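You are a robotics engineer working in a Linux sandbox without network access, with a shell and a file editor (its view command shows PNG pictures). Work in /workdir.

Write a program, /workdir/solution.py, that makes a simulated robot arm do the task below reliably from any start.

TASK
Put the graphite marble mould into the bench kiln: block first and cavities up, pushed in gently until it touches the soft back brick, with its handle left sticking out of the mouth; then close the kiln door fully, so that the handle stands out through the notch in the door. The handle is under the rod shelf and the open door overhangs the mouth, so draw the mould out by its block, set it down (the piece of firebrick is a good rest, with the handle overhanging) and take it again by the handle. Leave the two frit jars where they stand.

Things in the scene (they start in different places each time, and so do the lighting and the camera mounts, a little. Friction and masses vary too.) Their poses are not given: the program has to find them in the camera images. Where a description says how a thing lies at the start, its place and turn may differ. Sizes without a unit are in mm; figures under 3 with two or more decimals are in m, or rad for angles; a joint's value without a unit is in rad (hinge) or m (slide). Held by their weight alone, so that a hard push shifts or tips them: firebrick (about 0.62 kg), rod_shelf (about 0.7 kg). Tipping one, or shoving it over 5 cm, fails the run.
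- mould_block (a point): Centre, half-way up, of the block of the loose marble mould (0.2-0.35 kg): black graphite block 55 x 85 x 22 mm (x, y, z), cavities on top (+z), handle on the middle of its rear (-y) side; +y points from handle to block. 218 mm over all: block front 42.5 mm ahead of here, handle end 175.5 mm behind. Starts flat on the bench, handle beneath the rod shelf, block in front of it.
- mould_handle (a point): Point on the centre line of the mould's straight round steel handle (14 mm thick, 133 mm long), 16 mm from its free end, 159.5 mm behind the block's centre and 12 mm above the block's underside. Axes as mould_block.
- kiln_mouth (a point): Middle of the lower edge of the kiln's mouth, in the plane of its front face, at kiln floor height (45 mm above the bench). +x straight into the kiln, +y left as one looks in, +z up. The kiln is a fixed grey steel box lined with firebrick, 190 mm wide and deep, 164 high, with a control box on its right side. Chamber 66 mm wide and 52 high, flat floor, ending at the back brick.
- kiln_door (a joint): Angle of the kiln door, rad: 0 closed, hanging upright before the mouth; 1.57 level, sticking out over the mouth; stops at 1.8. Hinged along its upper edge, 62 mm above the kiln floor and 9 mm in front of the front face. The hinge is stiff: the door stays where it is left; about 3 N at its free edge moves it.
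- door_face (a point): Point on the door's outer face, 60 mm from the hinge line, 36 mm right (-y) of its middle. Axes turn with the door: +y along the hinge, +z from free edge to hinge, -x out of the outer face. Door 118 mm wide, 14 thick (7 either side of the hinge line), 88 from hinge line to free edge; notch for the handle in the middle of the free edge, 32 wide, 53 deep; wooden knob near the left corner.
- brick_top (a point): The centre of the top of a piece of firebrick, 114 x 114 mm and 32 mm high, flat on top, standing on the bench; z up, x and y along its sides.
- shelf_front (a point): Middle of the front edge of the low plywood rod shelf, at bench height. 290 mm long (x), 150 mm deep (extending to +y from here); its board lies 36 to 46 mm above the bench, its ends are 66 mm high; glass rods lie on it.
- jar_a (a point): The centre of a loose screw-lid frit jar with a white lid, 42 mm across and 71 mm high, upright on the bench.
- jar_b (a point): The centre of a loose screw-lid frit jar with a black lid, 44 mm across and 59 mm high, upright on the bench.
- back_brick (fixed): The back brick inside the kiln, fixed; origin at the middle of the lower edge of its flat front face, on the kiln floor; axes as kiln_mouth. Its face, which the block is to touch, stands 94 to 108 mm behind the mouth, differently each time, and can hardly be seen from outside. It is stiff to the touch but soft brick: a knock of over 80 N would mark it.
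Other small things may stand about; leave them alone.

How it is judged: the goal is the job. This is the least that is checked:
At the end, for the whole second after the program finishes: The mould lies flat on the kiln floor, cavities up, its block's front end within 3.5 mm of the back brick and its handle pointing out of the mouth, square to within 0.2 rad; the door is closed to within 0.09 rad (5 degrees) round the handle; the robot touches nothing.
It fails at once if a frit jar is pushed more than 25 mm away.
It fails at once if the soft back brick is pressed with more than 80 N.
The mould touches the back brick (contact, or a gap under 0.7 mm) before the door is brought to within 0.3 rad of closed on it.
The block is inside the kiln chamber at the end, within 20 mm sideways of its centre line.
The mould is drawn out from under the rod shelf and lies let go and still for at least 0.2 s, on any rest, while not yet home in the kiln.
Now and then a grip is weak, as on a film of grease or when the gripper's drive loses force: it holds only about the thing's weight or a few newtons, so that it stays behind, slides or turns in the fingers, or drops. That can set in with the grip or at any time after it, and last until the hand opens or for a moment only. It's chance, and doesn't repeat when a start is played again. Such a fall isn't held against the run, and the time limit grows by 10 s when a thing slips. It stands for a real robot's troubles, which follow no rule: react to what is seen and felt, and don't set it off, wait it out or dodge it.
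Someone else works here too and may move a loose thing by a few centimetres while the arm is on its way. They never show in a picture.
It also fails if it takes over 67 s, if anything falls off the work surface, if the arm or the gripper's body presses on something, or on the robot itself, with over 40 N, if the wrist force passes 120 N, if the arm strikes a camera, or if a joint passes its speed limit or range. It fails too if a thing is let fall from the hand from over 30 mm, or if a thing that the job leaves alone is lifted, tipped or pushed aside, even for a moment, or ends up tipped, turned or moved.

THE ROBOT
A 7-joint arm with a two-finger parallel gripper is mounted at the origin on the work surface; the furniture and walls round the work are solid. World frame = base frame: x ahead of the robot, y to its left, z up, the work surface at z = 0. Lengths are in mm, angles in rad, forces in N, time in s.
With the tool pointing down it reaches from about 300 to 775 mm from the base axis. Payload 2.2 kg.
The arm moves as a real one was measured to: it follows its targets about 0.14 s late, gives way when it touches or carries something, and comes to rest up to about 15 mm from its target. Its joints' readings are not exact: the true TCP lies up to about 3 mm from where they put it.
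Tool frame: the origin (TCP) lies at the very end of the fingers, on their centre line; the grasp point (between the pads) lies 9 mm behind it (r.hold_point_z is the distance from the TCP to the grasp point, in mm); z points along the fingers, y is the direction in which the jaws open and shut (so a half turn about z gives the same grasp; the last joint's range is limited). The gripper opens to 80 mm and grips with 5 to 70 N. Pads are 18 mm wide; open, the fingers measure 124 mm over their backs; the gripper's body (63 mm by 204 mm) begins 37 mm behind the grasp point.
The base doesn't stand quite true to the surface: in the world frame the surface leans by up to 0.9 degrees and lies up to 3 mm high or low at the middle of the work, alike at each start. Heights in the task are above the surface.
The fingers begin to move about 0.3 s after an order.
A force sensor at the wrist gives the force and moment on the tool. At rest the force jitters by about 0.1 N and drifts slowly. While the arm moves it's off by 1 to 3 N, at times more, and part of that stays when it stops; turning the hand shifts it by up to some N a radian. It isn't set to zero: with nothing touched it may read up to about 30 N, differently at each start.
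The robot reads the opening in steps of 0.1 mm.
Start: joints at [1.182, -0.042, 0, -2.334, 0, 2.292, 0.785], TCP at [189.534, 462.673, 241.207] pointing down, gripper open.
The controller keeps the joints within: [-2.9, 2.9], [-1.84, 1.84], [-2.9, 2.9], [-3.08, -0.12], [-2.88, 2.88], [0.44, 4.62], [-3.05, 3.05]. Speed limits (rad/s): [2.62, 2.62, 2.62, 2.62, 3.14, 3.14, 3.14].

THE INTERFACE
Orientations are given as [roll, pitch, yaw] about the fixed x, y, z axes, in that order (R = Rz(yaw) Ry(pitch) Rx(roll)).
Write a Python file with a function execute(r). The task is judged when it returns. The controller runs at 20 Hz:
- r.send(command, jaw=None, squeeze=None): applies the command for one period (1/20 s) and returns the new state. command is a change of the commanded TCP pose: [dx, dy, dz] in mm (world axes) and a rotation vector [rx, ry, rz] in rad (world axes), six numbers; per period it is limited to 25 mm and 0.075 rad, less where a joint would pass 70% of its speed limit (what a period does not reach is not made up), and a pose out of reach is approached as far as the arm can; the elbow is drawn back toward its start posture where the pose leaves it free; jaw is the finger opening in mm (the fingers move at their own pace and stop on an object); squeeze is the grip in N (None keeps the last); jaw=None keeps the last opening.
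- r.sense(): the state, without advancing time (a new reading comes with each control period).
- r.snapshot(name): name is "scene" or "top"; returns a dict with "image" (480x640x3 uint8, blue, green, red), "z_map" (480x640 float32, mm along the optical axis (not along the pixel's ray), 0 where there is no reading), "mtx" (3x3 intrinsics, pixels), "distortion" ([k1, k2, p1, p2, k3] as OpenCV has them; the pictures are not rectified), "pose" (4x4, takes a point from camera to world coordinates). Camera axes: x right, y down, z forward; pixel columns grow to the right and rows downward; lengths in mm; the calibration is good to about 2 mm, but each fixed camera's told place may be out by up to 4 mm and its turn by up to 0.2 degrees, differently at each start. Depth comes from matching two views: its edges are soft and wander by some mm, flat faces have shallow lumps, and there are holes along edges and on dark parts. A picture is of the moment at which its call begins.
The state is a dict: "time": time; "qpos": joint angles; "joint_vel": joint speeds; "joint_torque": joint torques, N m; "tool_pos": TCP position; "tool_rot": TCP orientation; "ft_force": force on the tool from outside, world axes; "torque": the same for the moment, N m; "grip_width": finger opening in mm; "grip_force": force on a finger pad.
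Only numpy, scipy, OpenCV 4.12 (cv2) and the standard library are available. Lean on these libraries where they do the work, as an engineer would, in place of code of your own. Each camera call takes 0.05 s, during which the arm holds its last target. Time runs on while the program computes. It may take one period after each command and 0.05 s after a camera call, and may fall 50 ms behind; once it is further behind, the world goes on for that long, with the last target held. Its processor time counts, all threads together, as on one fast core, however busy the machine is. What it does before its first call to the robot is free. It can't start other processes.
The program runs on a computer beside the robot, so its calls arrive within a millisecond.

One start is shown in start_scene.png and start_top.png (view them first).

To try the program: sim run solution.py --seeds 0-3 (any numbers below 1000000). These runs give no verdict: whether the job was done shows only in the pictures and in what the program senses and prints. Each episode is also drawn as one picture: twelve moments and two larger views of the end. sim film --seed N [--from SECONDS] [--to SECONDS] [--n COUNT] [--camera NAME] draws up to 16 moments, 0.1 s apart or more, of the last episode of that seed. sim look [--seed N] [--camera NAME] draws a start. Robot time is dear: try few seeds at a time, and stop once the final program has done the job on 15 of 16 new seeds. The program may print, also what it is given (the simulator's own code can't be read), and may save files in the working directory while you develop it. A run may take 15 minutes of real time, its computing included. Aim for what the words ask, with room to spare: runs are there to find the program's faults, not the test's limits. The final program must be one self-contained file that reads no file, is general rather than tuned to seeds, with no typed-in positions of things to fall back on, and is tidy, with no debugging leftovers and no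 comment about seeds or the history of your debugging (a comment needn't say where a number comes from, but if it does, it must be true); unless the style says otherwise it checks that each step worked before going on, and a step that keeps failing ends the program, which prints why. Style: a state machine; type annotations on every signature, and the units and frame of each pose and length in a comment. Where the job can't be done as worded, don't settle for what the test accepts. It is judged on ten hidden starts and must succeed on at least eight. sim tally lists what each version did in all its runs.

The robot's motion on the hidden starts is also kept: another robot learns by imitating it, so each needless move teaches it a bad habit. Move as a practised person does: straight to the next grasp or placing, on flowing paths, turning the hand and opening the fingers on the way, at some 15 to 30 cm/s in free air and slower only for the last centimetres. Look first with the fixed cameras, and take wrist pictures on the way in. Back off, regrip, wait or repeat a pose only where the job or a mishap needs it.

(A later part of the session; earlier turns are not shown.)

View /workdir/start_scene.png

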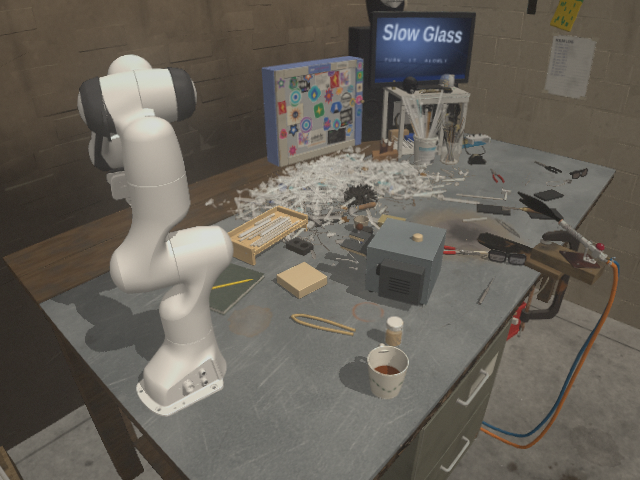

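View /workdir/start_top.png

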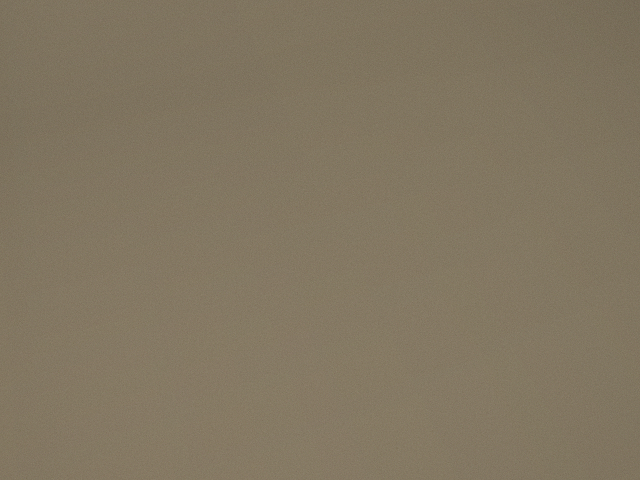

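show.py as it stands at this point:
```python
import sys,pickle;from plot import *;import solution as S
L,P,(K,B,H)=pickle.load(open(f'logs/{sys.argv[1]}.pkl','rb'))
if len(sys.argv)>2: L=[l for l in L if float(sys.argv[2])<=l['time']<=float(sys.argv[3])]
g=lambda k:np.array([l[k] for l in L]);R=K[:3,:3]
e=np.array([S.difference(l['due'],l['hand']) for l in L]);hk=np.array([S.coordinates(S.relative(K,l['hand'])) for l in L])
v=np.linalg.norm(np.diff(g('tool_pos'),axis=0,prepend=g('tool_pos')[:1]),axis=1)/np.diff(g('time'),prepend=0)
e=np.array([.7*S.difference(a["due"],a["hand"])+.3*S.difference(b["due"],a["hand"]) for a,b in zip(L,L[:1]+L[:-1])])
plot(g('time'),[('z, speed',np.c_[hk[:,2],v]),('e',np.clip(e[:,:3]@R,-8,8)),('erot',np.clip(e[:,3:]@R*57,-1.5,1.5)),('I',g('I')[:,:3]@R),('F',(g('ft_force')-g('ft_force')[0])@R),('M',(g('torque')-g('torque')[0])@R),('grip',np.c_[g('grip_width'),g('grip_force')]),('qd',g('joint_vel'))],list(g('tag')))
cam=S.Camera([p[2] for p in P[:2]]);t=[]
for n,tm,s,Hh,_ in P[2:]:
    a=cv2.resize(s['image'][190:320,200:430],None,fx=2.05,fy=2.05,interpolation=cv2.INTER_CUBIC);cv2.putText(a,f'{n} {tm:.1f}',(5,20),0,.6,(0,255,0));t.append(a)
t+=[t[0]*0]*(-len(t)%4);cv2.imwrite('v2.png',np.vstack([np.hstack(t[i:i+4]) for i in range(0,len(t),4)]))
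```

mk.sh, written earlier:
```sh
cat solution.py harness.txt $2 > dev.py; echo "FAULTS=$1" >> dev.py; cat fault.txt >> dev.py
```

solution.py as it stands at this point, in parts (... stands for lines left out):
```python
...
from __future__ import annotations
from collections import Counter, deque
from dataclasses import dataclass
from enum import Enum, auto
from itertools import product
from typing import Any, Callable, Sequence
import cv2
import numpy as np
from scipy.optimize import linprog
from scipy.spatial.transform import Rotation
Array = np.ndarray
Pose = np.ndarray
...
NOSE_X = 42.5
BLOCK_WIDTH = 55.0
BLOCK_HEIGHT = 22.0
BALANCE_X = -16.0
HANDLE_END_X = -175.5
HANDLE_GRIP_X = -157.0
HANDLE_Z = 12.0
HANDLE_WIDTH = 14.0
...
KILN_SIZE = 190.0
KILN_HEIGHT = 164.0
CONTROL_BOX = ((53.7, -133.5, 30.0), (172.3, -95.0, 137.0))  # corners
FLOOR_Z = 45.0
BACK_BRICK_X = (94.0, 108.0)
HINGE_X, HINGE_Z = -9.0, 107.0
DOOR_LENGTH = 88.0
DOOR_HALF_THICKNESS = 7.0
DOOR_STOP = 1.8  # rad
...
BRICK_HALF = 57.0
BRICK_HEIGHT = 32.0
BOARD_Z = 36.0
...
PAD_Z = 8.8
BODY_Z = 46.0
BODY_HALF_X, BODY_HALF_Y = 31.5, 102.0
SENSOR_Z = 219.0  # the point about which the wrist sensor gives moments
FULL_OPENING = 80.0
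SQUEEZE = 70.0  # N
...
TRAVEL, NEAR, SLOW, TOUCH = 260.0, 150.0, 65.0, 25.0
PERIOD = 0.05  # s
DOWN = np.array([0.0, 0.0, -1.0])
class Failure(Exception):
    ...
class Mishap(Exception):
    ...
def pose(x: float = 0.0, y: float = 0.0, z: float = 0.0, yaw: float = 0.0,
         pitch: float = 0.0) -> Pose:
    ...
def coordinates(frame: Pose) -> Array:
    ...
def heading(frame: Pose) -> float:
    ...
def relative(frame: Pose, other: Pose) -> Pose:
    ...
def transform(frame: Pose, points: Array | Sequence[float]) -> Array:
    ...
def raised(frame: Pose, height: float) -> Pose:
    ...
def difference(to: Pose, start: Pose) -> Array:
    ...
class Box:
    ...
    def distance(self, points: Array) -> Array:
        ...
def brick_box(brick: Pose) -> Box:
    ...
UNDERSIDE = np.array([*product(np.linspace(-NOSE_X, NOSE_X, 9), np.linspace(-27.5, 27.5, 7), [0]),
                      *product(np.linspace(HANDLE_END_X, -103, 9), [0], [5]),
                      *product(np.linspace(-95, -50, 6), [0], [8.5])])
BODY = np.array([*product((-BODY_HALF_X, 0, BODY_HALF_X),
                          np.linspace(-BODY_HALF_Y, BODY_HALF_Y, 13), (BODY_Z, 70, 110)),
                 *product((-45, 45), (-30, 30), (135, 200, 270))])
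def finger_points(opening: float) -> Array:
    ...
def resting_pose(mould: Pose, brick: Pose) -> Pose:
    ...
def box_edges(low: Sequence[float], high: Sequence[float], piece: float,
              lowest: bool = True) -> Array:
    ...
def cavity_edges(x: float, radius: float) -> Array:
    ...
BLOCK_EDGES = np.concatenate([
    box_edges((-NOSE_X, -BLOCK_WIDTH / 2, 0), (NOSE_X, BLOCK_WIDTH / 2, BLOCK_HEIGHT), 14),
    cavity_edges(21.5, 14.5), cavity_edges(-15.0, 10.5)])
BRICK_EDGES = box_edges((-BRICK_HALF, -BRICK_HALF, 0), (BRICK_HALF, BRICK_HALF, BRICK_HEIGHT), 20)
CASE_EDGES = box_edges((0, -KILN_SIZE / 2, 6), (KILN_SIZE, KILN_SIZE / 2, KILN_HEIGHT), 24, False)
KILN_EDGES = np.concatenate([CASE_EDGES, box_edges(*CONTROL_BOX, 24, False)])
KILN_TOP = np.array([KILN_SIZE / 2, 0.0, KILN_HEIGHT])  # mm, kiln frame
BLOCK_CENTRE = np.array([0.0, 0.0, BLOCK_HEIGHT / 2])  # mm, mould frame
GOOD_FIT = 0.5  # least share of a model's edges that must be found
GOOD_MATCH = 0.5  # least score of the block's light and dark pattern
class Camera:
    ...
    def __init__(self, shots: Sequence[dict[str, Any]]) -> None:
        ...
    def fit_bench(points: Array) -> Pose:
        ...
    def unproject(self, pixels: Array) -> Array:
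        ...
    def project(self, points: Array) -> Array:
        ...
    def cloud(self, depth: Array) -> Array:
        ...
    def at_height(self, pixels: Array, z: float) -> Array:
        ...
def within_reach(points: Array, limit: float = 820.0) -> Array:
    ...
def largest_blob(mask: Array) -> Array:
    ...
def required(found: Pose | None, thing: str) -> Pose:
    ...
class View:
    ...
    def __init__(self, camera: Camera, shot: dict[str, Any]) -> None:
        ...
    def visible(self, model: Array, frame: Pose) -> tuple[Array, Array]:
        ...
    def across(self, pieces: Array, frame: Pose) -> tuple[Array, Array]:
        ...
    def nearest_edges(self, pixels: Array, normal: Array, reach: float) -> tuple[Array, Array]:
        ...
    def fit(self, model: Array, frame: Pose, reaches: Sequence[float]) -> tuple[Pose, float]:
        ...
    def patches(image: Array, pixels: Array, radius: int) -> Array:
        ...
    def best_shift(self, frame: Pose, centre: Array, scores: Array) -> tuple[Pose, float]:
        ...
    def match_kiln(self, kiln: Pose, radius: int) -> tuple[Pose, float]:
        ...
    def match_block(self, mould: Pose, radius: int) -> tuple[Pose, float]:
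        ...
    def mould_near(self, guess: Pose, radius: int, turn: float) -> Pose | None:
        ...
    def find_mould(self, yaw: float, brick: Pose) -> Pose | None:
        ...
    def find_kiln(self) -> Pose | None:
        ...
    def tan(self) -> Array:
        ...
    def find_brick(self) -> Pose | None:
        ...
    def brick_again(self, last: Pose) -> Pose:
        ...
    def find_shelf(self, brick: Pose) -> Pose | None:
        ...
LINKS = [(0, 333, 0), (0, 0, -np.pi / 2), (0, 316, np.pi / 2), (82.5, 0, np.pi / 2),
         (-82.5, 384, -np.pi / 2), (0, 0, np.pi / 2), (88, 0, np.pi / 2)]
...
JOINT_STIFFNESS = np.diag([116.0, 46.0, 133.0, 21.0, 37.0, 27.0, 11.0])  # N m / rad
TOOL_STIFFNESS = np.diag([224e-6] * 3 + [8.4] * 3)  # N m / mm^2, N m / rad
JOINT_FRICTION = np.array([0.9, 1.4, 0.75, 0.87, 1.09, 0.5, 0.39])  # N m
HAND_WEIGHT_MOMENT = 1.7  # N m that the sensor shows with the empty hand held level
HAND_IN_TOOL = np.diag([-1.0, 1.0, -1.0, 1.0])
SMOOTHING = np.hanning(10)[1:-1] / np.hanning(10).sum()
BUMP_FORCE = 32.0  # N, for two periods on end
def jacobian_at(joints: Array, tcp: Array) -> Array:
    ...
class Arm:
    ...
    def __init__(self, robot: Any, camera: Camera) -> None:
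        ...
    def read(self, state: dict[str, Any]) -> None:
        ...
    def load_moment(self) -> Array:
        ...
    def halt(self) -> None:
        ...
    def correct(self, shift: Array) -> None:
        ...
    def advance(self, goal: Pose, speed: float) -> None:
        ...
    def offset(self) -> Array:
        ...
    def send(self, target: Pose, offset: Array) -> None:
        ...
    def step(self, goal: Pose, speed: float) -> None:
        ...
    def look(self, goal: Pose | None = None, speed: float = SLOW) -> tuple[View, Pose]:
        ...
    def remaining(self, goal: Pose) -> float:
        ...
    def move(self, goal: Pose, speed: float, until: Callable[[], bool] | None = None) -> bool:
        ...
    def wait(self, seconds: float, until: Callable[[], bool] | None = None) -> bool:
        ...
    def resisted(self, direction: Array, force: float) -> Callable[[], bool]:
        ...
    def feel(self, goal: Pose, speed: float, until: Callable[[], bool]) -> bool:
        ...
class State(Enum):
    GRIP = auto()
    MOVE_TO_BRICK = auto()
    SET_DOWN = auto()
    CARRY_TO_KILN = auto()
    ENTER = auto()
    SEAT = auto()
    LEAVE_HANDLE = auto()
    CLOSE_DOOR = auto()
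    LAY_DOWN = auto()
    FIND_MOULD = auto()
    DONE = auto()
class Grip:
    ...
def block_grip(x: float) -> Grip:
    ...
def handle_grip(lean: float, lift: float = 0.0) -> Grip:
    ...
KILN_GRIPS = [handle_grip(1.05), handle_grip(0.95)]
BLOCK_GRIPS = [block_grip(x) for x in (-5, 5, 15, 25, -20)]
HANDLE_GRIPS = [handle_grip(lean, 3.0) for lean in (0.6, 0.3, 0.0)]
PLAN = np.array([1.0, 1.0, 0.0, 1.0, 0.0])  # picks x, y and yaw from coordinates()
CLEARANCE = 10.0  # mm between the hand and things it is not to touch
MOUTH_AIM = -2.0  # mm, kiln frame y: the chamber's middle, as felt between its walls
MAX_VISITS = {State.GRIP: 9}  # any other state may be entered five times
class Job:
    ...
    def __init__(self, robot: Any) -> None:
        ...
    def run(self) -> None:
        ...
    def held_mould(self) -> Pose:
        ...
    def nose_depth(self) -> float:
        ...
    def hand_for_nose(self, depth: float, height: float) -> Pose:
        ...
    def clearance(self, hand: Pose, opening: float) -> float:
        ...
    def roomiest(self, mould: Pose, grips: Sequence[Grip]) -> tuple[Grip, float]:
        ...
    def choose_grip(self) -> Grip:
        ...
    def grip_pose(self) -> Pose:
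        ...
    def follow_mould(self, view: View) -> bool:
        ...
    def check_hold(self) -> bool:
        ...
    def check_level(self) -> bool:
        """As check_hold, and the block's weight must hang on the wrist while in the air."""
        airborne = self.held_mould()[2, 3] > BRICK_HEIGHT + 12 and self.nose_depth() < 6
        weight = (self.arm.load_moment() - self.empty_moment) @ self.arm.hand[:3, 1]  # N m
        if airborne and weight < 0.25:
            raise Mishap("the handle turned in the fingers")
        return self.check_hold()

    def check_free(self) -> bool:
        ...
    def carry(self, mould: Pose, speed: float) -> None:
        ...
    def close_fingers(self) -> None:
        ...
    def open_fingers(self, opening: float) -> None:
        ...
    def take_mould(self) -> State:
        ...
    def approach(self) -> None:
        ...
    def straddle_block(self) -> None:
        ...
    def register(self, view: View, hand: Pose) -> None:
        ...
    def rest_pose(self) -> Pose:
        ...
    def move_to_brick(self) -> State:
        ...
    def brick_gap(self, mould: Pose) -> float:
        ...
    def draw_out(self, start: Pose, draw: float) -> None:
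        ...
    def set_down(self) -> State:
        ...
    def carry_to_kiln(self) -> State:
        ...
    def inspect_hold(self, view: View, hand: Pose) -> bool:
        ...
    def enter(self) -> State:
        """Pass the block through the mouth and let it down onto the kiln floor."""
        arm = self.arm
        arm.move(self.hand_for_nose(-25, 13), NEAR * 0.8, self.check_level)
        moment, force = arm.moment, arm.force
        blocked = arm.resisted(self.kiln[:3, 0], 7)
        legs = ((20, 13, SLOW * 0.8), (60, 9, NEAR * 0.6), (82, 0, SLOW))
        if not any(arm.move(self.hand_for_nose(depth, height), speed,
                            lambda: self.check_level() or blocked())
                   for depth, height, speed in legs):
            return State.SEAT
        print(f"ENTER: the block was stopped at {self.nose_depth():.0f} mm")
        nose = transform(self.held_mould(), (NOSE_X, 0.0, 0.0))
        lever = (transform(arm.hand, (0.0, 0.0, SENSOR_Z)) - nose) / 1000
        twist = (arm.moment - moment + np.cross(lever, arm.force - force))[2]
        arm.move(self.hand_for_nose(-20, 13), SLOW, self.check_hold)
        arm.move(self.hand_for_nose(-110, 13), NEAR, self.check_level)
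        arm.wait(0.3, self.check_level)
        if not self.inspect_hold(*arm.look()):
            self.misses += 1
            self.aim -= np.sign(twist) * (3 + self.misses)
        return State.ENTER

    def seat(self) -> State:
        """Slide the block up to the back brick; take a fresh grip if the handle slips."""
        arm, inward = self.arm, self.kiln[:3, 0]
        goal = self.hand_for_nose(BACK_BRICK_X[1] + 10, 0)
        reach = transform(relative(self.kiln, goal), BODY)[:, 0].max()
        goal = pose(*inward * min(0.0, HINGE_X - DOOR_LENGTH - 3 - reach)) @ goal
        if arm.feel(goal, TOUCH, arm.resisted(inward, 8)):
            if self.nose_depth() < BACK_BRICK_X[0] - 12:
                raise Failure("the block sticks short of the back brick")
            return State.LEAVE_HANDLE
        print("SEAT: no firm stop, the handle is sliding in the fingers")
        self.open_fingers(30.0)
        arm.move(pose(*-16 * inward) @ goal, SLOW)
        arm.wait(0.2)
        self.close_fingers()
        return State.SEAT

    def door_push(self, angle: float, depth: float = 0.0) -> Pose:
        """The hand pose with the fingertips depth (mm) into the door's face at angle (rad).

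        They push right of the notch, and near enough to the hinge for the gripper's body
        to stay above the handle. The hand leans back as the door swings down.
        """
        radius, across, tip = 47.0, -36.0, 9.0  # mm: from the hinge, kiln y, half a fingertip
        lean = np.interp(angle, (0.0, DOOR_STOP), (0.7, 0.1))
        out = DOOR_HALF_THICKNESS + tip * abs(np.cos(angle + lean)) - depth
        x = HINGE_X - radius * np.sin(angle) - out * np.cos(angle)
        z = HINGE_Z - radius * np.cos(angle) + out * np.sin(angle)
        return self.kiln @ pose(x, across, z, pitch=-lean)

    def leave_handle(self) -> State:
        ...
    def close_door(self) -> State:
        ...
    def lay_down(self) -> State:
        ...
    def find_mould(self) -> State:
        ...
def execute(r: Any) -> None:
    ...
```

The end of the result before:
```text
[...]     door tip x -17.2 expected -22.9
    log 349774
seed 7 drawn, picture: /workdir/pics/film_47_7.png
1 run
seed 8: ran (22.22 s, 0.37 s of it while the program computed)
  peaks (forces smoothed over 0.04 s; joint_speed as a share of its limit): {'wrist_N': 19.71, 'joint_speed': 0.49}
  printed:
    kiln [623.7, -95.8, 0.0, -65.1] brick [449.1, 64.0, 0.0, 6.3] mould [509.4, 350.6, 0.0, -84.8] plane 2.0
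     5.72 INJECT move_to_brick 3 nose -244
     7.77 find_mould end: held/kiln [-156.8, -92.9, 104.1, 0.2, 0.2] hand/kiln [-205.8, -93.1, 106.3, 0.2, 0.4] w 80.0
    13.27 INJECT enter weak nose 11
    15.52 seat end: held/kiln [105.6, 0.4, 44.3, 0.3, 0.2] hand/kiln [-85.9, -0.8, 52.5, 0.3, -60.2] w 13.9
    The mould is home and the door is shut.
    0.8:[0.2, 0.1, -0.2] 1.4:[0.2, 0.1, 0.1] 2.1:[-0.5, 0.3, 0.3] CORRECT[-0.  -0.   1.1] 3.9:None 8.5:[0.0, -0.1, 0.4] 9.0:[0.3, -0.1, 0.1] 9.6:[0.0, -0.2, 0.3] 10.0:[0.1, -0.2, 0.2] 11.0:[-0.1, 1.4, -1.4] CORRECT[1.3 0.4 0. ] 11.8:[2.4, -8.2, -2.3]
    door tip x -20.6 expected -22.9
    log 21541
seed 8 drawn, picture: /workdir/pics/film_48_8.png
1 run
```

```bash
cd /workdir; python3 show.py 664806 17 28; cp v.png v3.png; python3 show.py 349774 12 27;  python3 - <<'E'
import pickle,numpy as np,solution as S
L,P,(K,B,H)=pickle.load(open('logs/349774.pkl','rb'))
for l in L:
    if 13.3<l['time']<14.4: print(round(l['time'],2),S.relative(K,l['held']@S.pose(42.5))[:3,3].round(1),(l['ft_force']@K[:3,:3]).round(1))
E
```

View /workdir/v3.png

```text
13.31 [-31.7   9.2  56.4] [11.8  0.9 -4.5]
13.36 [-26.4   9.1  56.6] [11.5  0.4 -4.1]
13.41 [-21.9   8.8  56.7] [11.   0.  -4.2]
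13.46 [-18.3   8.5  56.7] [10.7  0.7 -4.2]
13.51 [-15.6   8.3  56.8] [10.5  0.  -4. ]
13.56 [-13.5   8.3  56.9] [10.6  0.  -4.4]
13.61 [-11.7   8.3  57. ] [ 9.8  0.3 -4.6]
13.66 [-9.7  8.4 57.1] [10.4 -0.4 -4.5]
13.71 [-7.4  8.5 57.1] [10.3 -0.3 -4.6]
13.76 [-4.7  8.6 57.1] [11.   0.4 -4.3]
13.81 [-1.8  8.6 57. ] [10.7  0.4 -3.8]
13.86 [ 1.1  8.7 57. ] [10.2  0.1 -4.7]
13.91 [ 3.9  8.8 57.1] [10.2  0.2 -4.4]
13.96 [ 6.6  8.8 57.2] [-1.4 -3.1 -3. ]
14.01 [ 9.2  8.8 57.2] [ 7.3 -0.3 -4.4]
14.06 [ 9.   9.4 55.9] [ 9.6  0.6 -4. ]
14.11 [ 8.9  9.3 56.1] [10.2  0.2 -4.4]
14.16 [ 8.8  8.9 56.2] [10.4 -0.2 -4.3]
14.21 [ 8.7  8.6 56.5] [11.  -0.6 -4. ]
14.26 [ 8.3  8.4 57. ] [11.2 -0.6 -3.8]
14.31 [ 7.   8.7 57.6] [10.5 -0.1 -4.2]
14.36 [ 4.9  9.3 57.8] [11.   0.3 -4.3]
```

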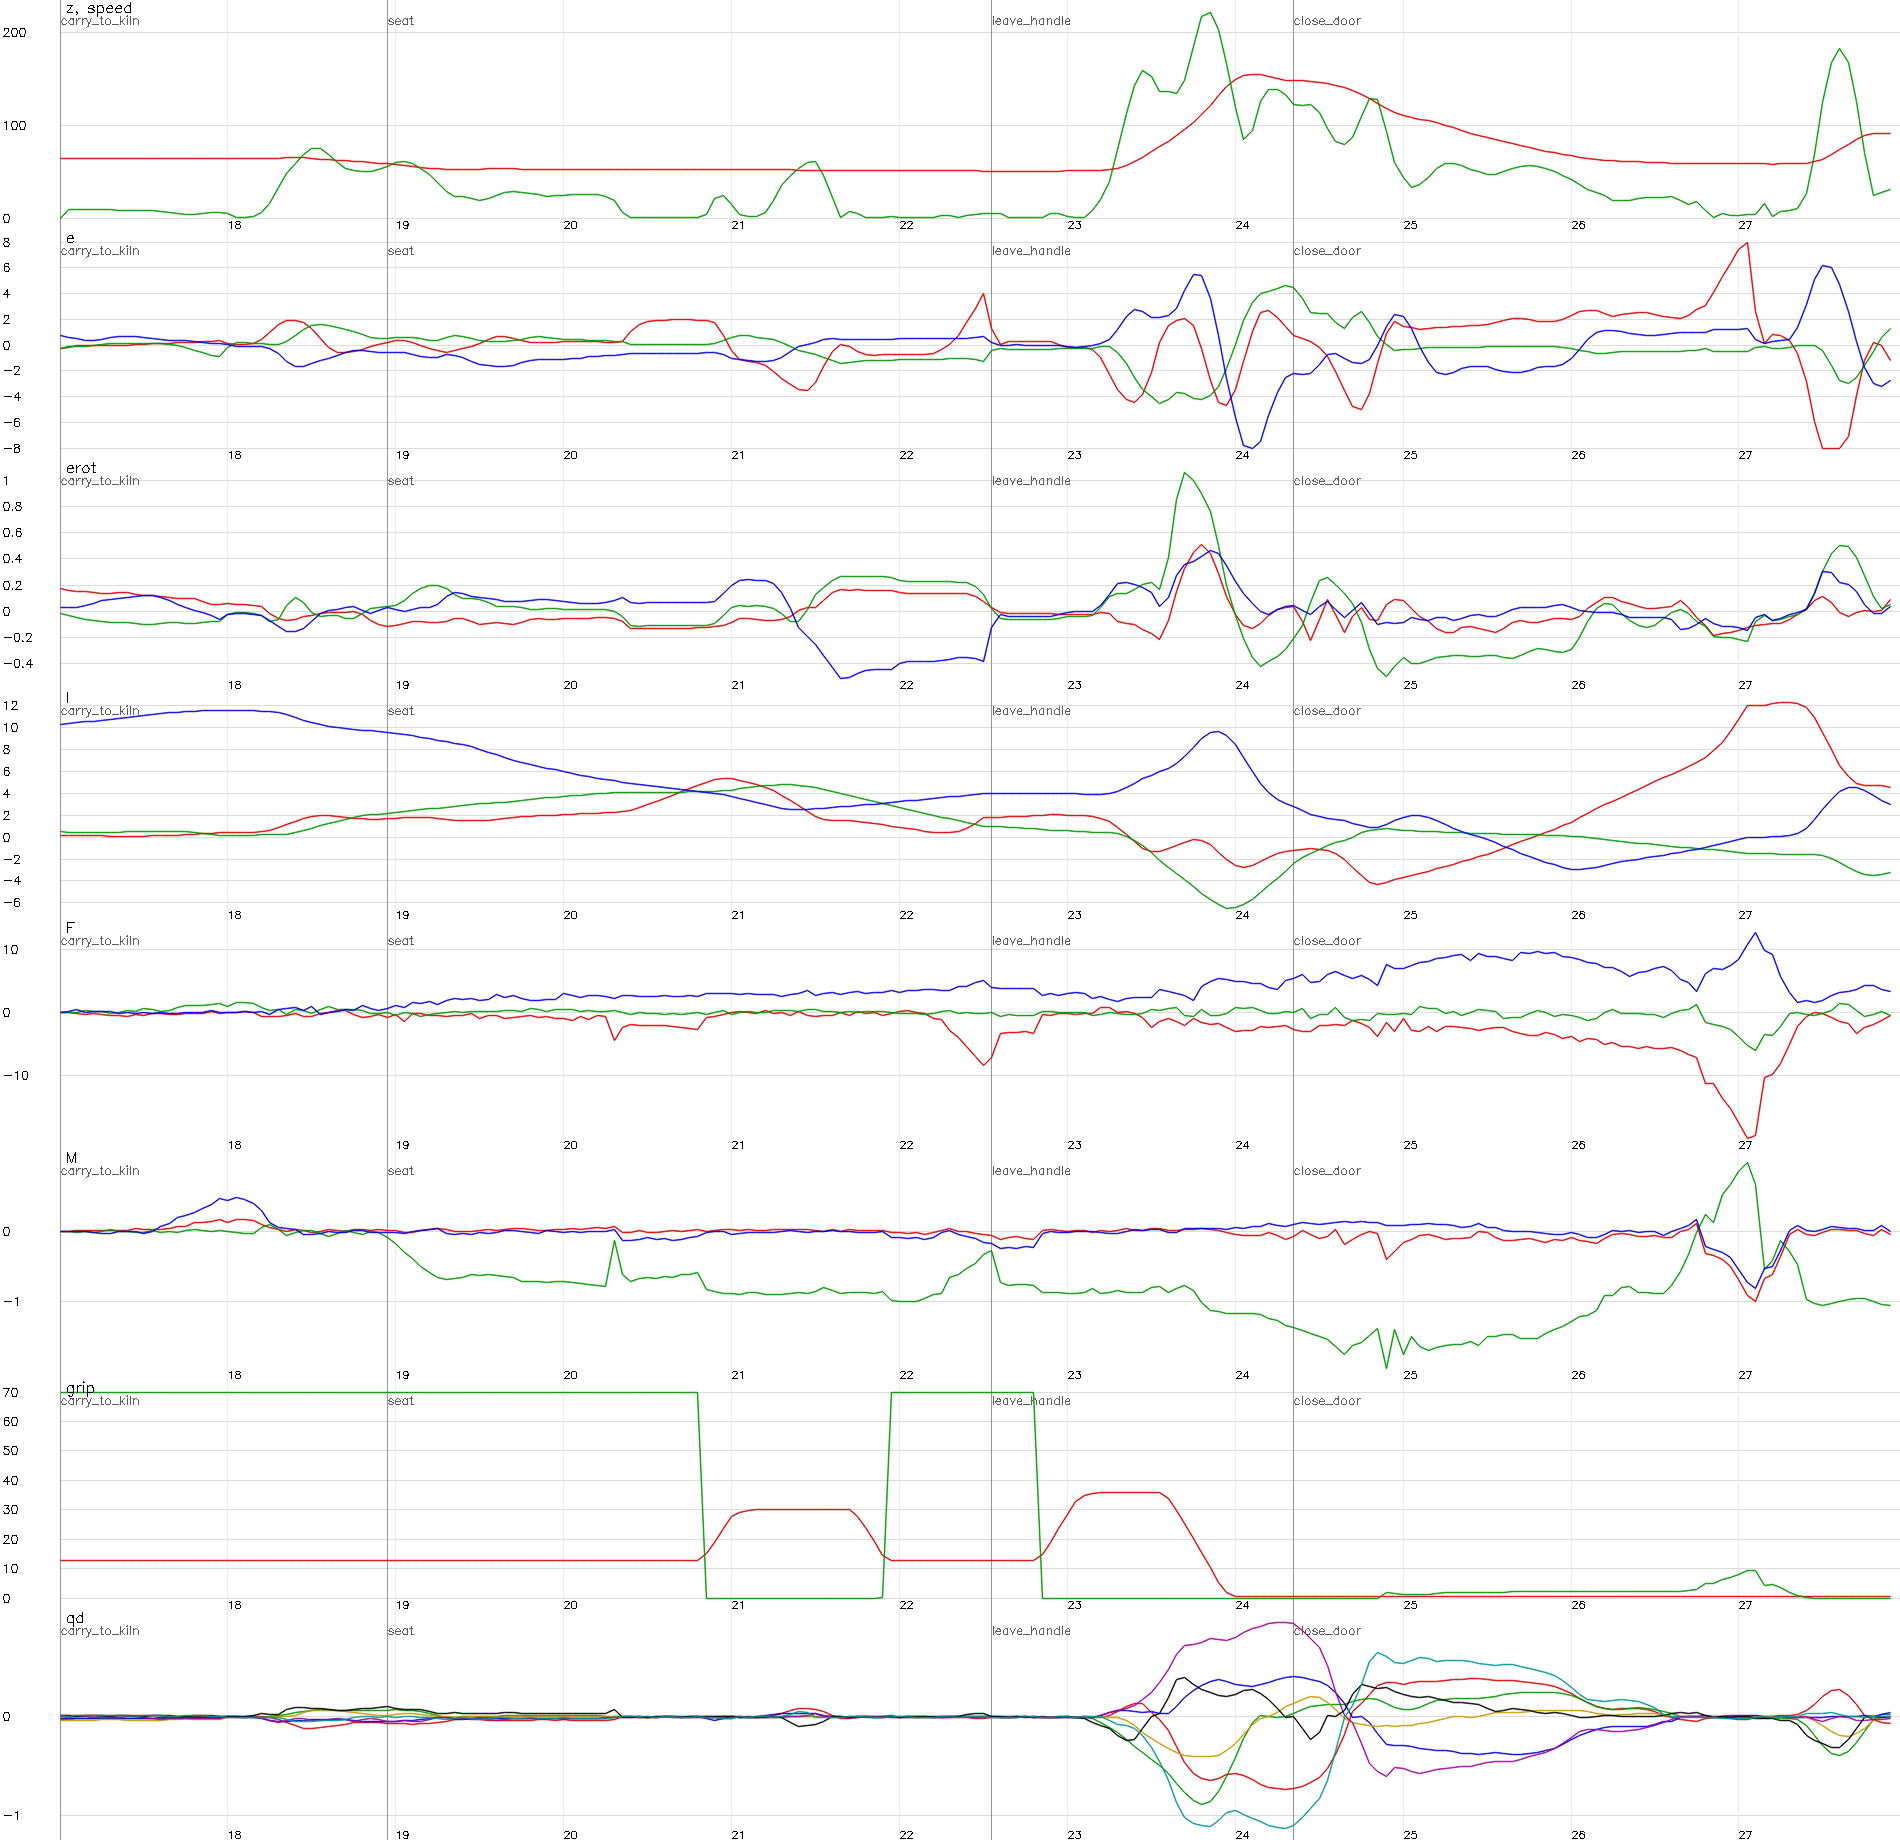

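```bash
cd /workdir; python3 - <<'E'
exec(open('ed.py').read())
between("    def seat(","    def door_push",'''    def seat(self) -> State:
        """Slide the block up to the back brick; take a fresh grip if the handle slips."""
        arm, inward = self.arm, self.kiln[:3, 0]
        firm = arm.resisted(inward, 8)

        def at_door() -> bool:
            body = transform(relative(self.kiln, arm.hand), BODY)
            return bool(body[:, 0].max() > HINGE_X - DOOR_LENGTH - 3)

        arm.feel(self.hand_for_nose(BACK_BRICK_X[1] + 15, 0), TOUCH, lambda: firm() or at_door())
        if firm():
            if self.nose_depth() < BACK_BRICK_X[0] - 12:
                raise Failure("the block sticks short of the back brick")
            return State.LEAVE_HANDLE
        print("SEAT: no firm stop; taking the handle again")
        self.open_fingers(30.0)
        arm.move(self.hand_for_nose(self.nose_depth() - 15, 0), SLOW)
        arm.wait(0.2)
        self.close_fingers()
        return State.SEAT

''')
rep("self.nose_depth() < 6","self.nose_depth() < 8")
rep("(3 + self.misses)","(4 + self.misses)")
save()
E
sh mk.sh "[('move_to_brick',1,1.4,.4,3)]"; sim run dev.py --seeds 8
sh mk.sh "[('move_to_brick',1,1.55,.4,3)]"; sim run dev.py --seeds 9-10
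cat > ends.py <<'E'
import pickle,sys,cv2,numpy as np
o=[]
for k in sys.argv[1:]:
    L,P,_=pickle.load(open(f'logs/{k}.pkl','rb'));a,b=[p[2]['image'][190:345,205:465] for p in (P[0],P[-1])]
    o.append(cv2.resize(np.hstack([a,b,np.clip(cv2.absdiff(a,b)*3.,0,255).astype('u1')]),None,fx=2.4,fy=2.4,interpolation=cv2.INTER_CUBIC))
cv2.imwrite('v.png',np.vstack(o))
E
python3 ends.py 192557 1460752 979636 1396418 21541
```

View /workdir/v.png

```text
seed 8: ran (26.1 s, 0.3 s of it while the program computed)
  peaks (forces smoothed over 0.04 s; joint_speed as a share of its limit): {'wrist_N': 17.21, 'joint_speed': 0.49}
  printed:
    kiln [623.7, -95.8, 0.0, -65.1] brick [449.1, 64.0, 0.0, 6.3] mould [509.4, 350.6, 0.0, -84.8] plane 2.0
     5.24 INJECT move_to_brick 3 nose -280
    SET_DOWN: the mould slid out of the fingers
     6.29 lay_down end: held/kiln [-168.6, -80.6, 51.0, -3.1, 0.1] hand/kiln [-217.6, -78.0, 53.2, -3.1, 0.3] w 27.3
     8.46 find_mould end: held/kiln [-173.2, -74.5, 143.9, -2.6, 0.1] hand/kiln [-222.2, -72.3, 146.0, -2.6, 0.2] w 36.0
    19.45 seat end: held/kiln [104.7, -1.6, 46.1, 0.1, -0.1] hand/kiln [-85.3, -1.8, 53.1, 0.1, -60.5] w 12.8
    The mould is home and the door is shut.
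    0.7:[0.1, 0.1, -0.0] 1.3:[0.1, 0.1, -0.2] 2.0:[-0.1, 0.2, 0.2] CORRECT[-0.  -0.   1.1] 3.8:None 9.1:[0.3, 0.0, -0.5] 9.8:[0.1, -0.2, -0.1] 10.8:[0.0, 1.5, -0.6] 13.6:[-1.1, 2.2, -0.8] 14.2:[-1.1, 2.2, -0.9] 15.2:[-1.0, 2.9, -0.2] CORRECT[ 2.6  1.2 -0. ] 16.1:[1.7, -7.9, -2.2]
    door tip x -20.9 expected -22.9
    log 21541
seed 8 drawn, picture: /workdir/pics/film_49_8.png
1 run
seed 9: ran (22.09 s, 0.19 s of it while the program computed)
  peaks (forces smoothed over 0.04 s; joint_speed as a share of its limit): {'wrist_N': 17.05, 'joint_speed': 0.49}
  printed:
    kiln [661.5, -117.3, 0.0, -65.4] brick [463.9, 85.6, 0.0, 10.1] mould [495.7, 341.7, 0.0, -99.0] plane 4.6
     5.40 INJECT move_to_brick 3 nose -329
     7.50 find_mould end: held/kiln [-201.9, -97.0, 107.8, -0.4, -0.1] hand/kiln [-251.1, -96.7, 109.9, -0.4, 0.2] w 80.0
    15.29 seat end: held/kiln [102.7, -0.9, 45.2, 0.1, 0.1] hand/kiln [-88.5, -1.3, 53.6, 0.1, -60.3] w 12.8
    The mould is home and the door is shut.
    0.7:[-0.1, 0.0, 0.2] 1.2:[0.1, 0.1, -0.1] 1.9:[-0.1, 0.7, -0.1] CORRECT[-0.  -0.   4.2] 3.9:[-0.0, -3.6, 0.6] 8.1:[-0.3, 0.2, -0.8] 8.7:[-0.3, -0.7, -0.3] 9.2:[-0.3, -0.8, -0.7] 9.5:[-0.3, -0.7, -0.4] 10.5:[-0.4, -1.3, 0.4] CORRECT[-1.3 -0.4 -0. ] 11.8:[1.4, -6.6, -1.2]
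    door tip x -16.7 expected -22.9
    log 656367
seed 10: ran (22.85 s, 0.55 s of it while the program computed)
  peaks (forces smoothed over 0.04 s; joint_speed as a share of its limit): {'wrist_N': 17.48, 'joint_speed': 0.41}
  printed:
    kiln [655.9, -147.6, 0.0, -79.6] brick [424.6, 53.4, 0.0, 16.4] mould [474.4, 304.0, 0.0, -85.8] plane 9.1
     5.83 INJECT move_to_brick 3 nose -300
     7.98 find_mould end: held/kiln [-177.8, -190.9, 109.8, -0.1, 0.1] hand/kiln [-216.4, -190.8, 111.9, -0.1, 0.3] w 80.0
    16.07 seat end: held/kiln [102.6, -0.9, 44.1, 0.2, 0.3] hand/kiln [-89.6, -1.6, 52.6, 0.2, -60.1] w 12.8
    The mould is home and the door is shut.
    0.9:[0.1, -0.2, 0.0] 1.4:[0.0, -0.1, 0.2] 2.1:[-0.1, -0.2, 0.3] CORRECT[-0. -0.  9.] 4.3:None 8.7:[0.3, -0.0, 1.1] 9.3:[0.7, 0.0, 0.3] 9.8:[0.8, 0.1, 0.8] 10.2:[0.6, 0.0, 0.6] 11.2:[-0.0, -1.4, 0.4] CORRECT[-1.4 -0.  -0. ] 12.5:[2.7, -7.1, -0.1]
    door tip x -20.3 expected -22.9
    log 414111
seed 9 drawn, picture: /workdir/pics/film_51_9.png
seed 10 drawn, picture: /workdir/pics/film_51_10.png
2 run
```

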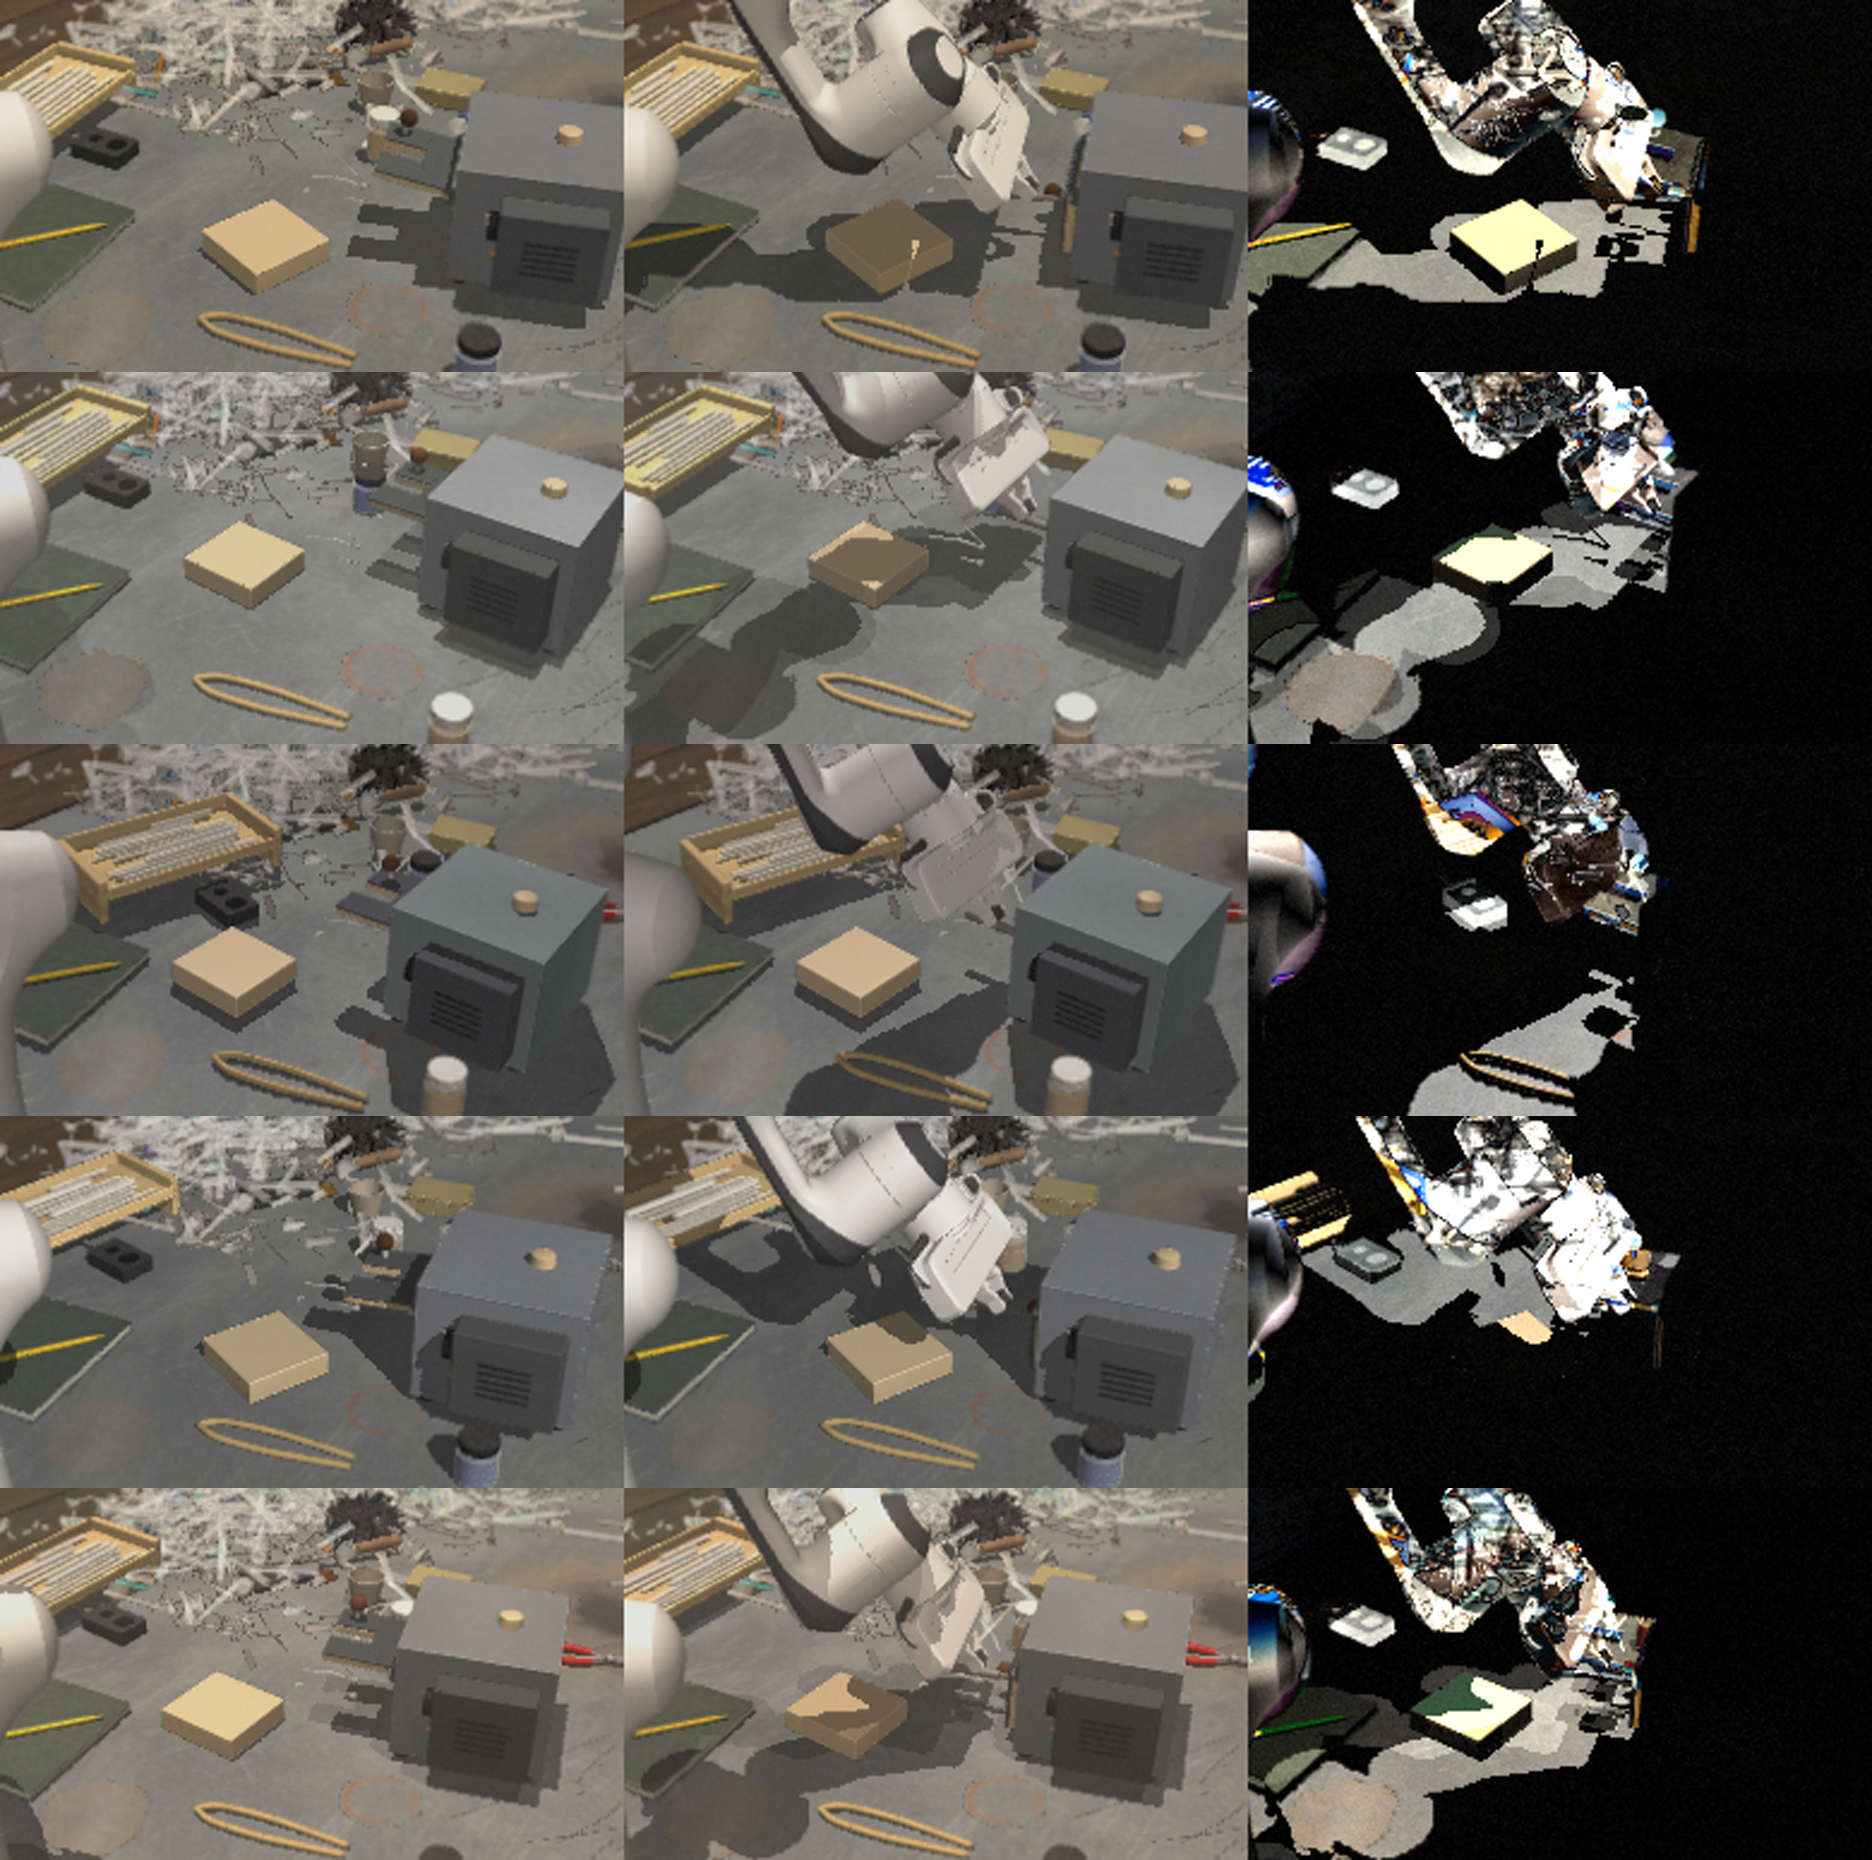

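```bash
cd /workdir; python3 show.py 21541 4 16
```

View /workdir/v2.png

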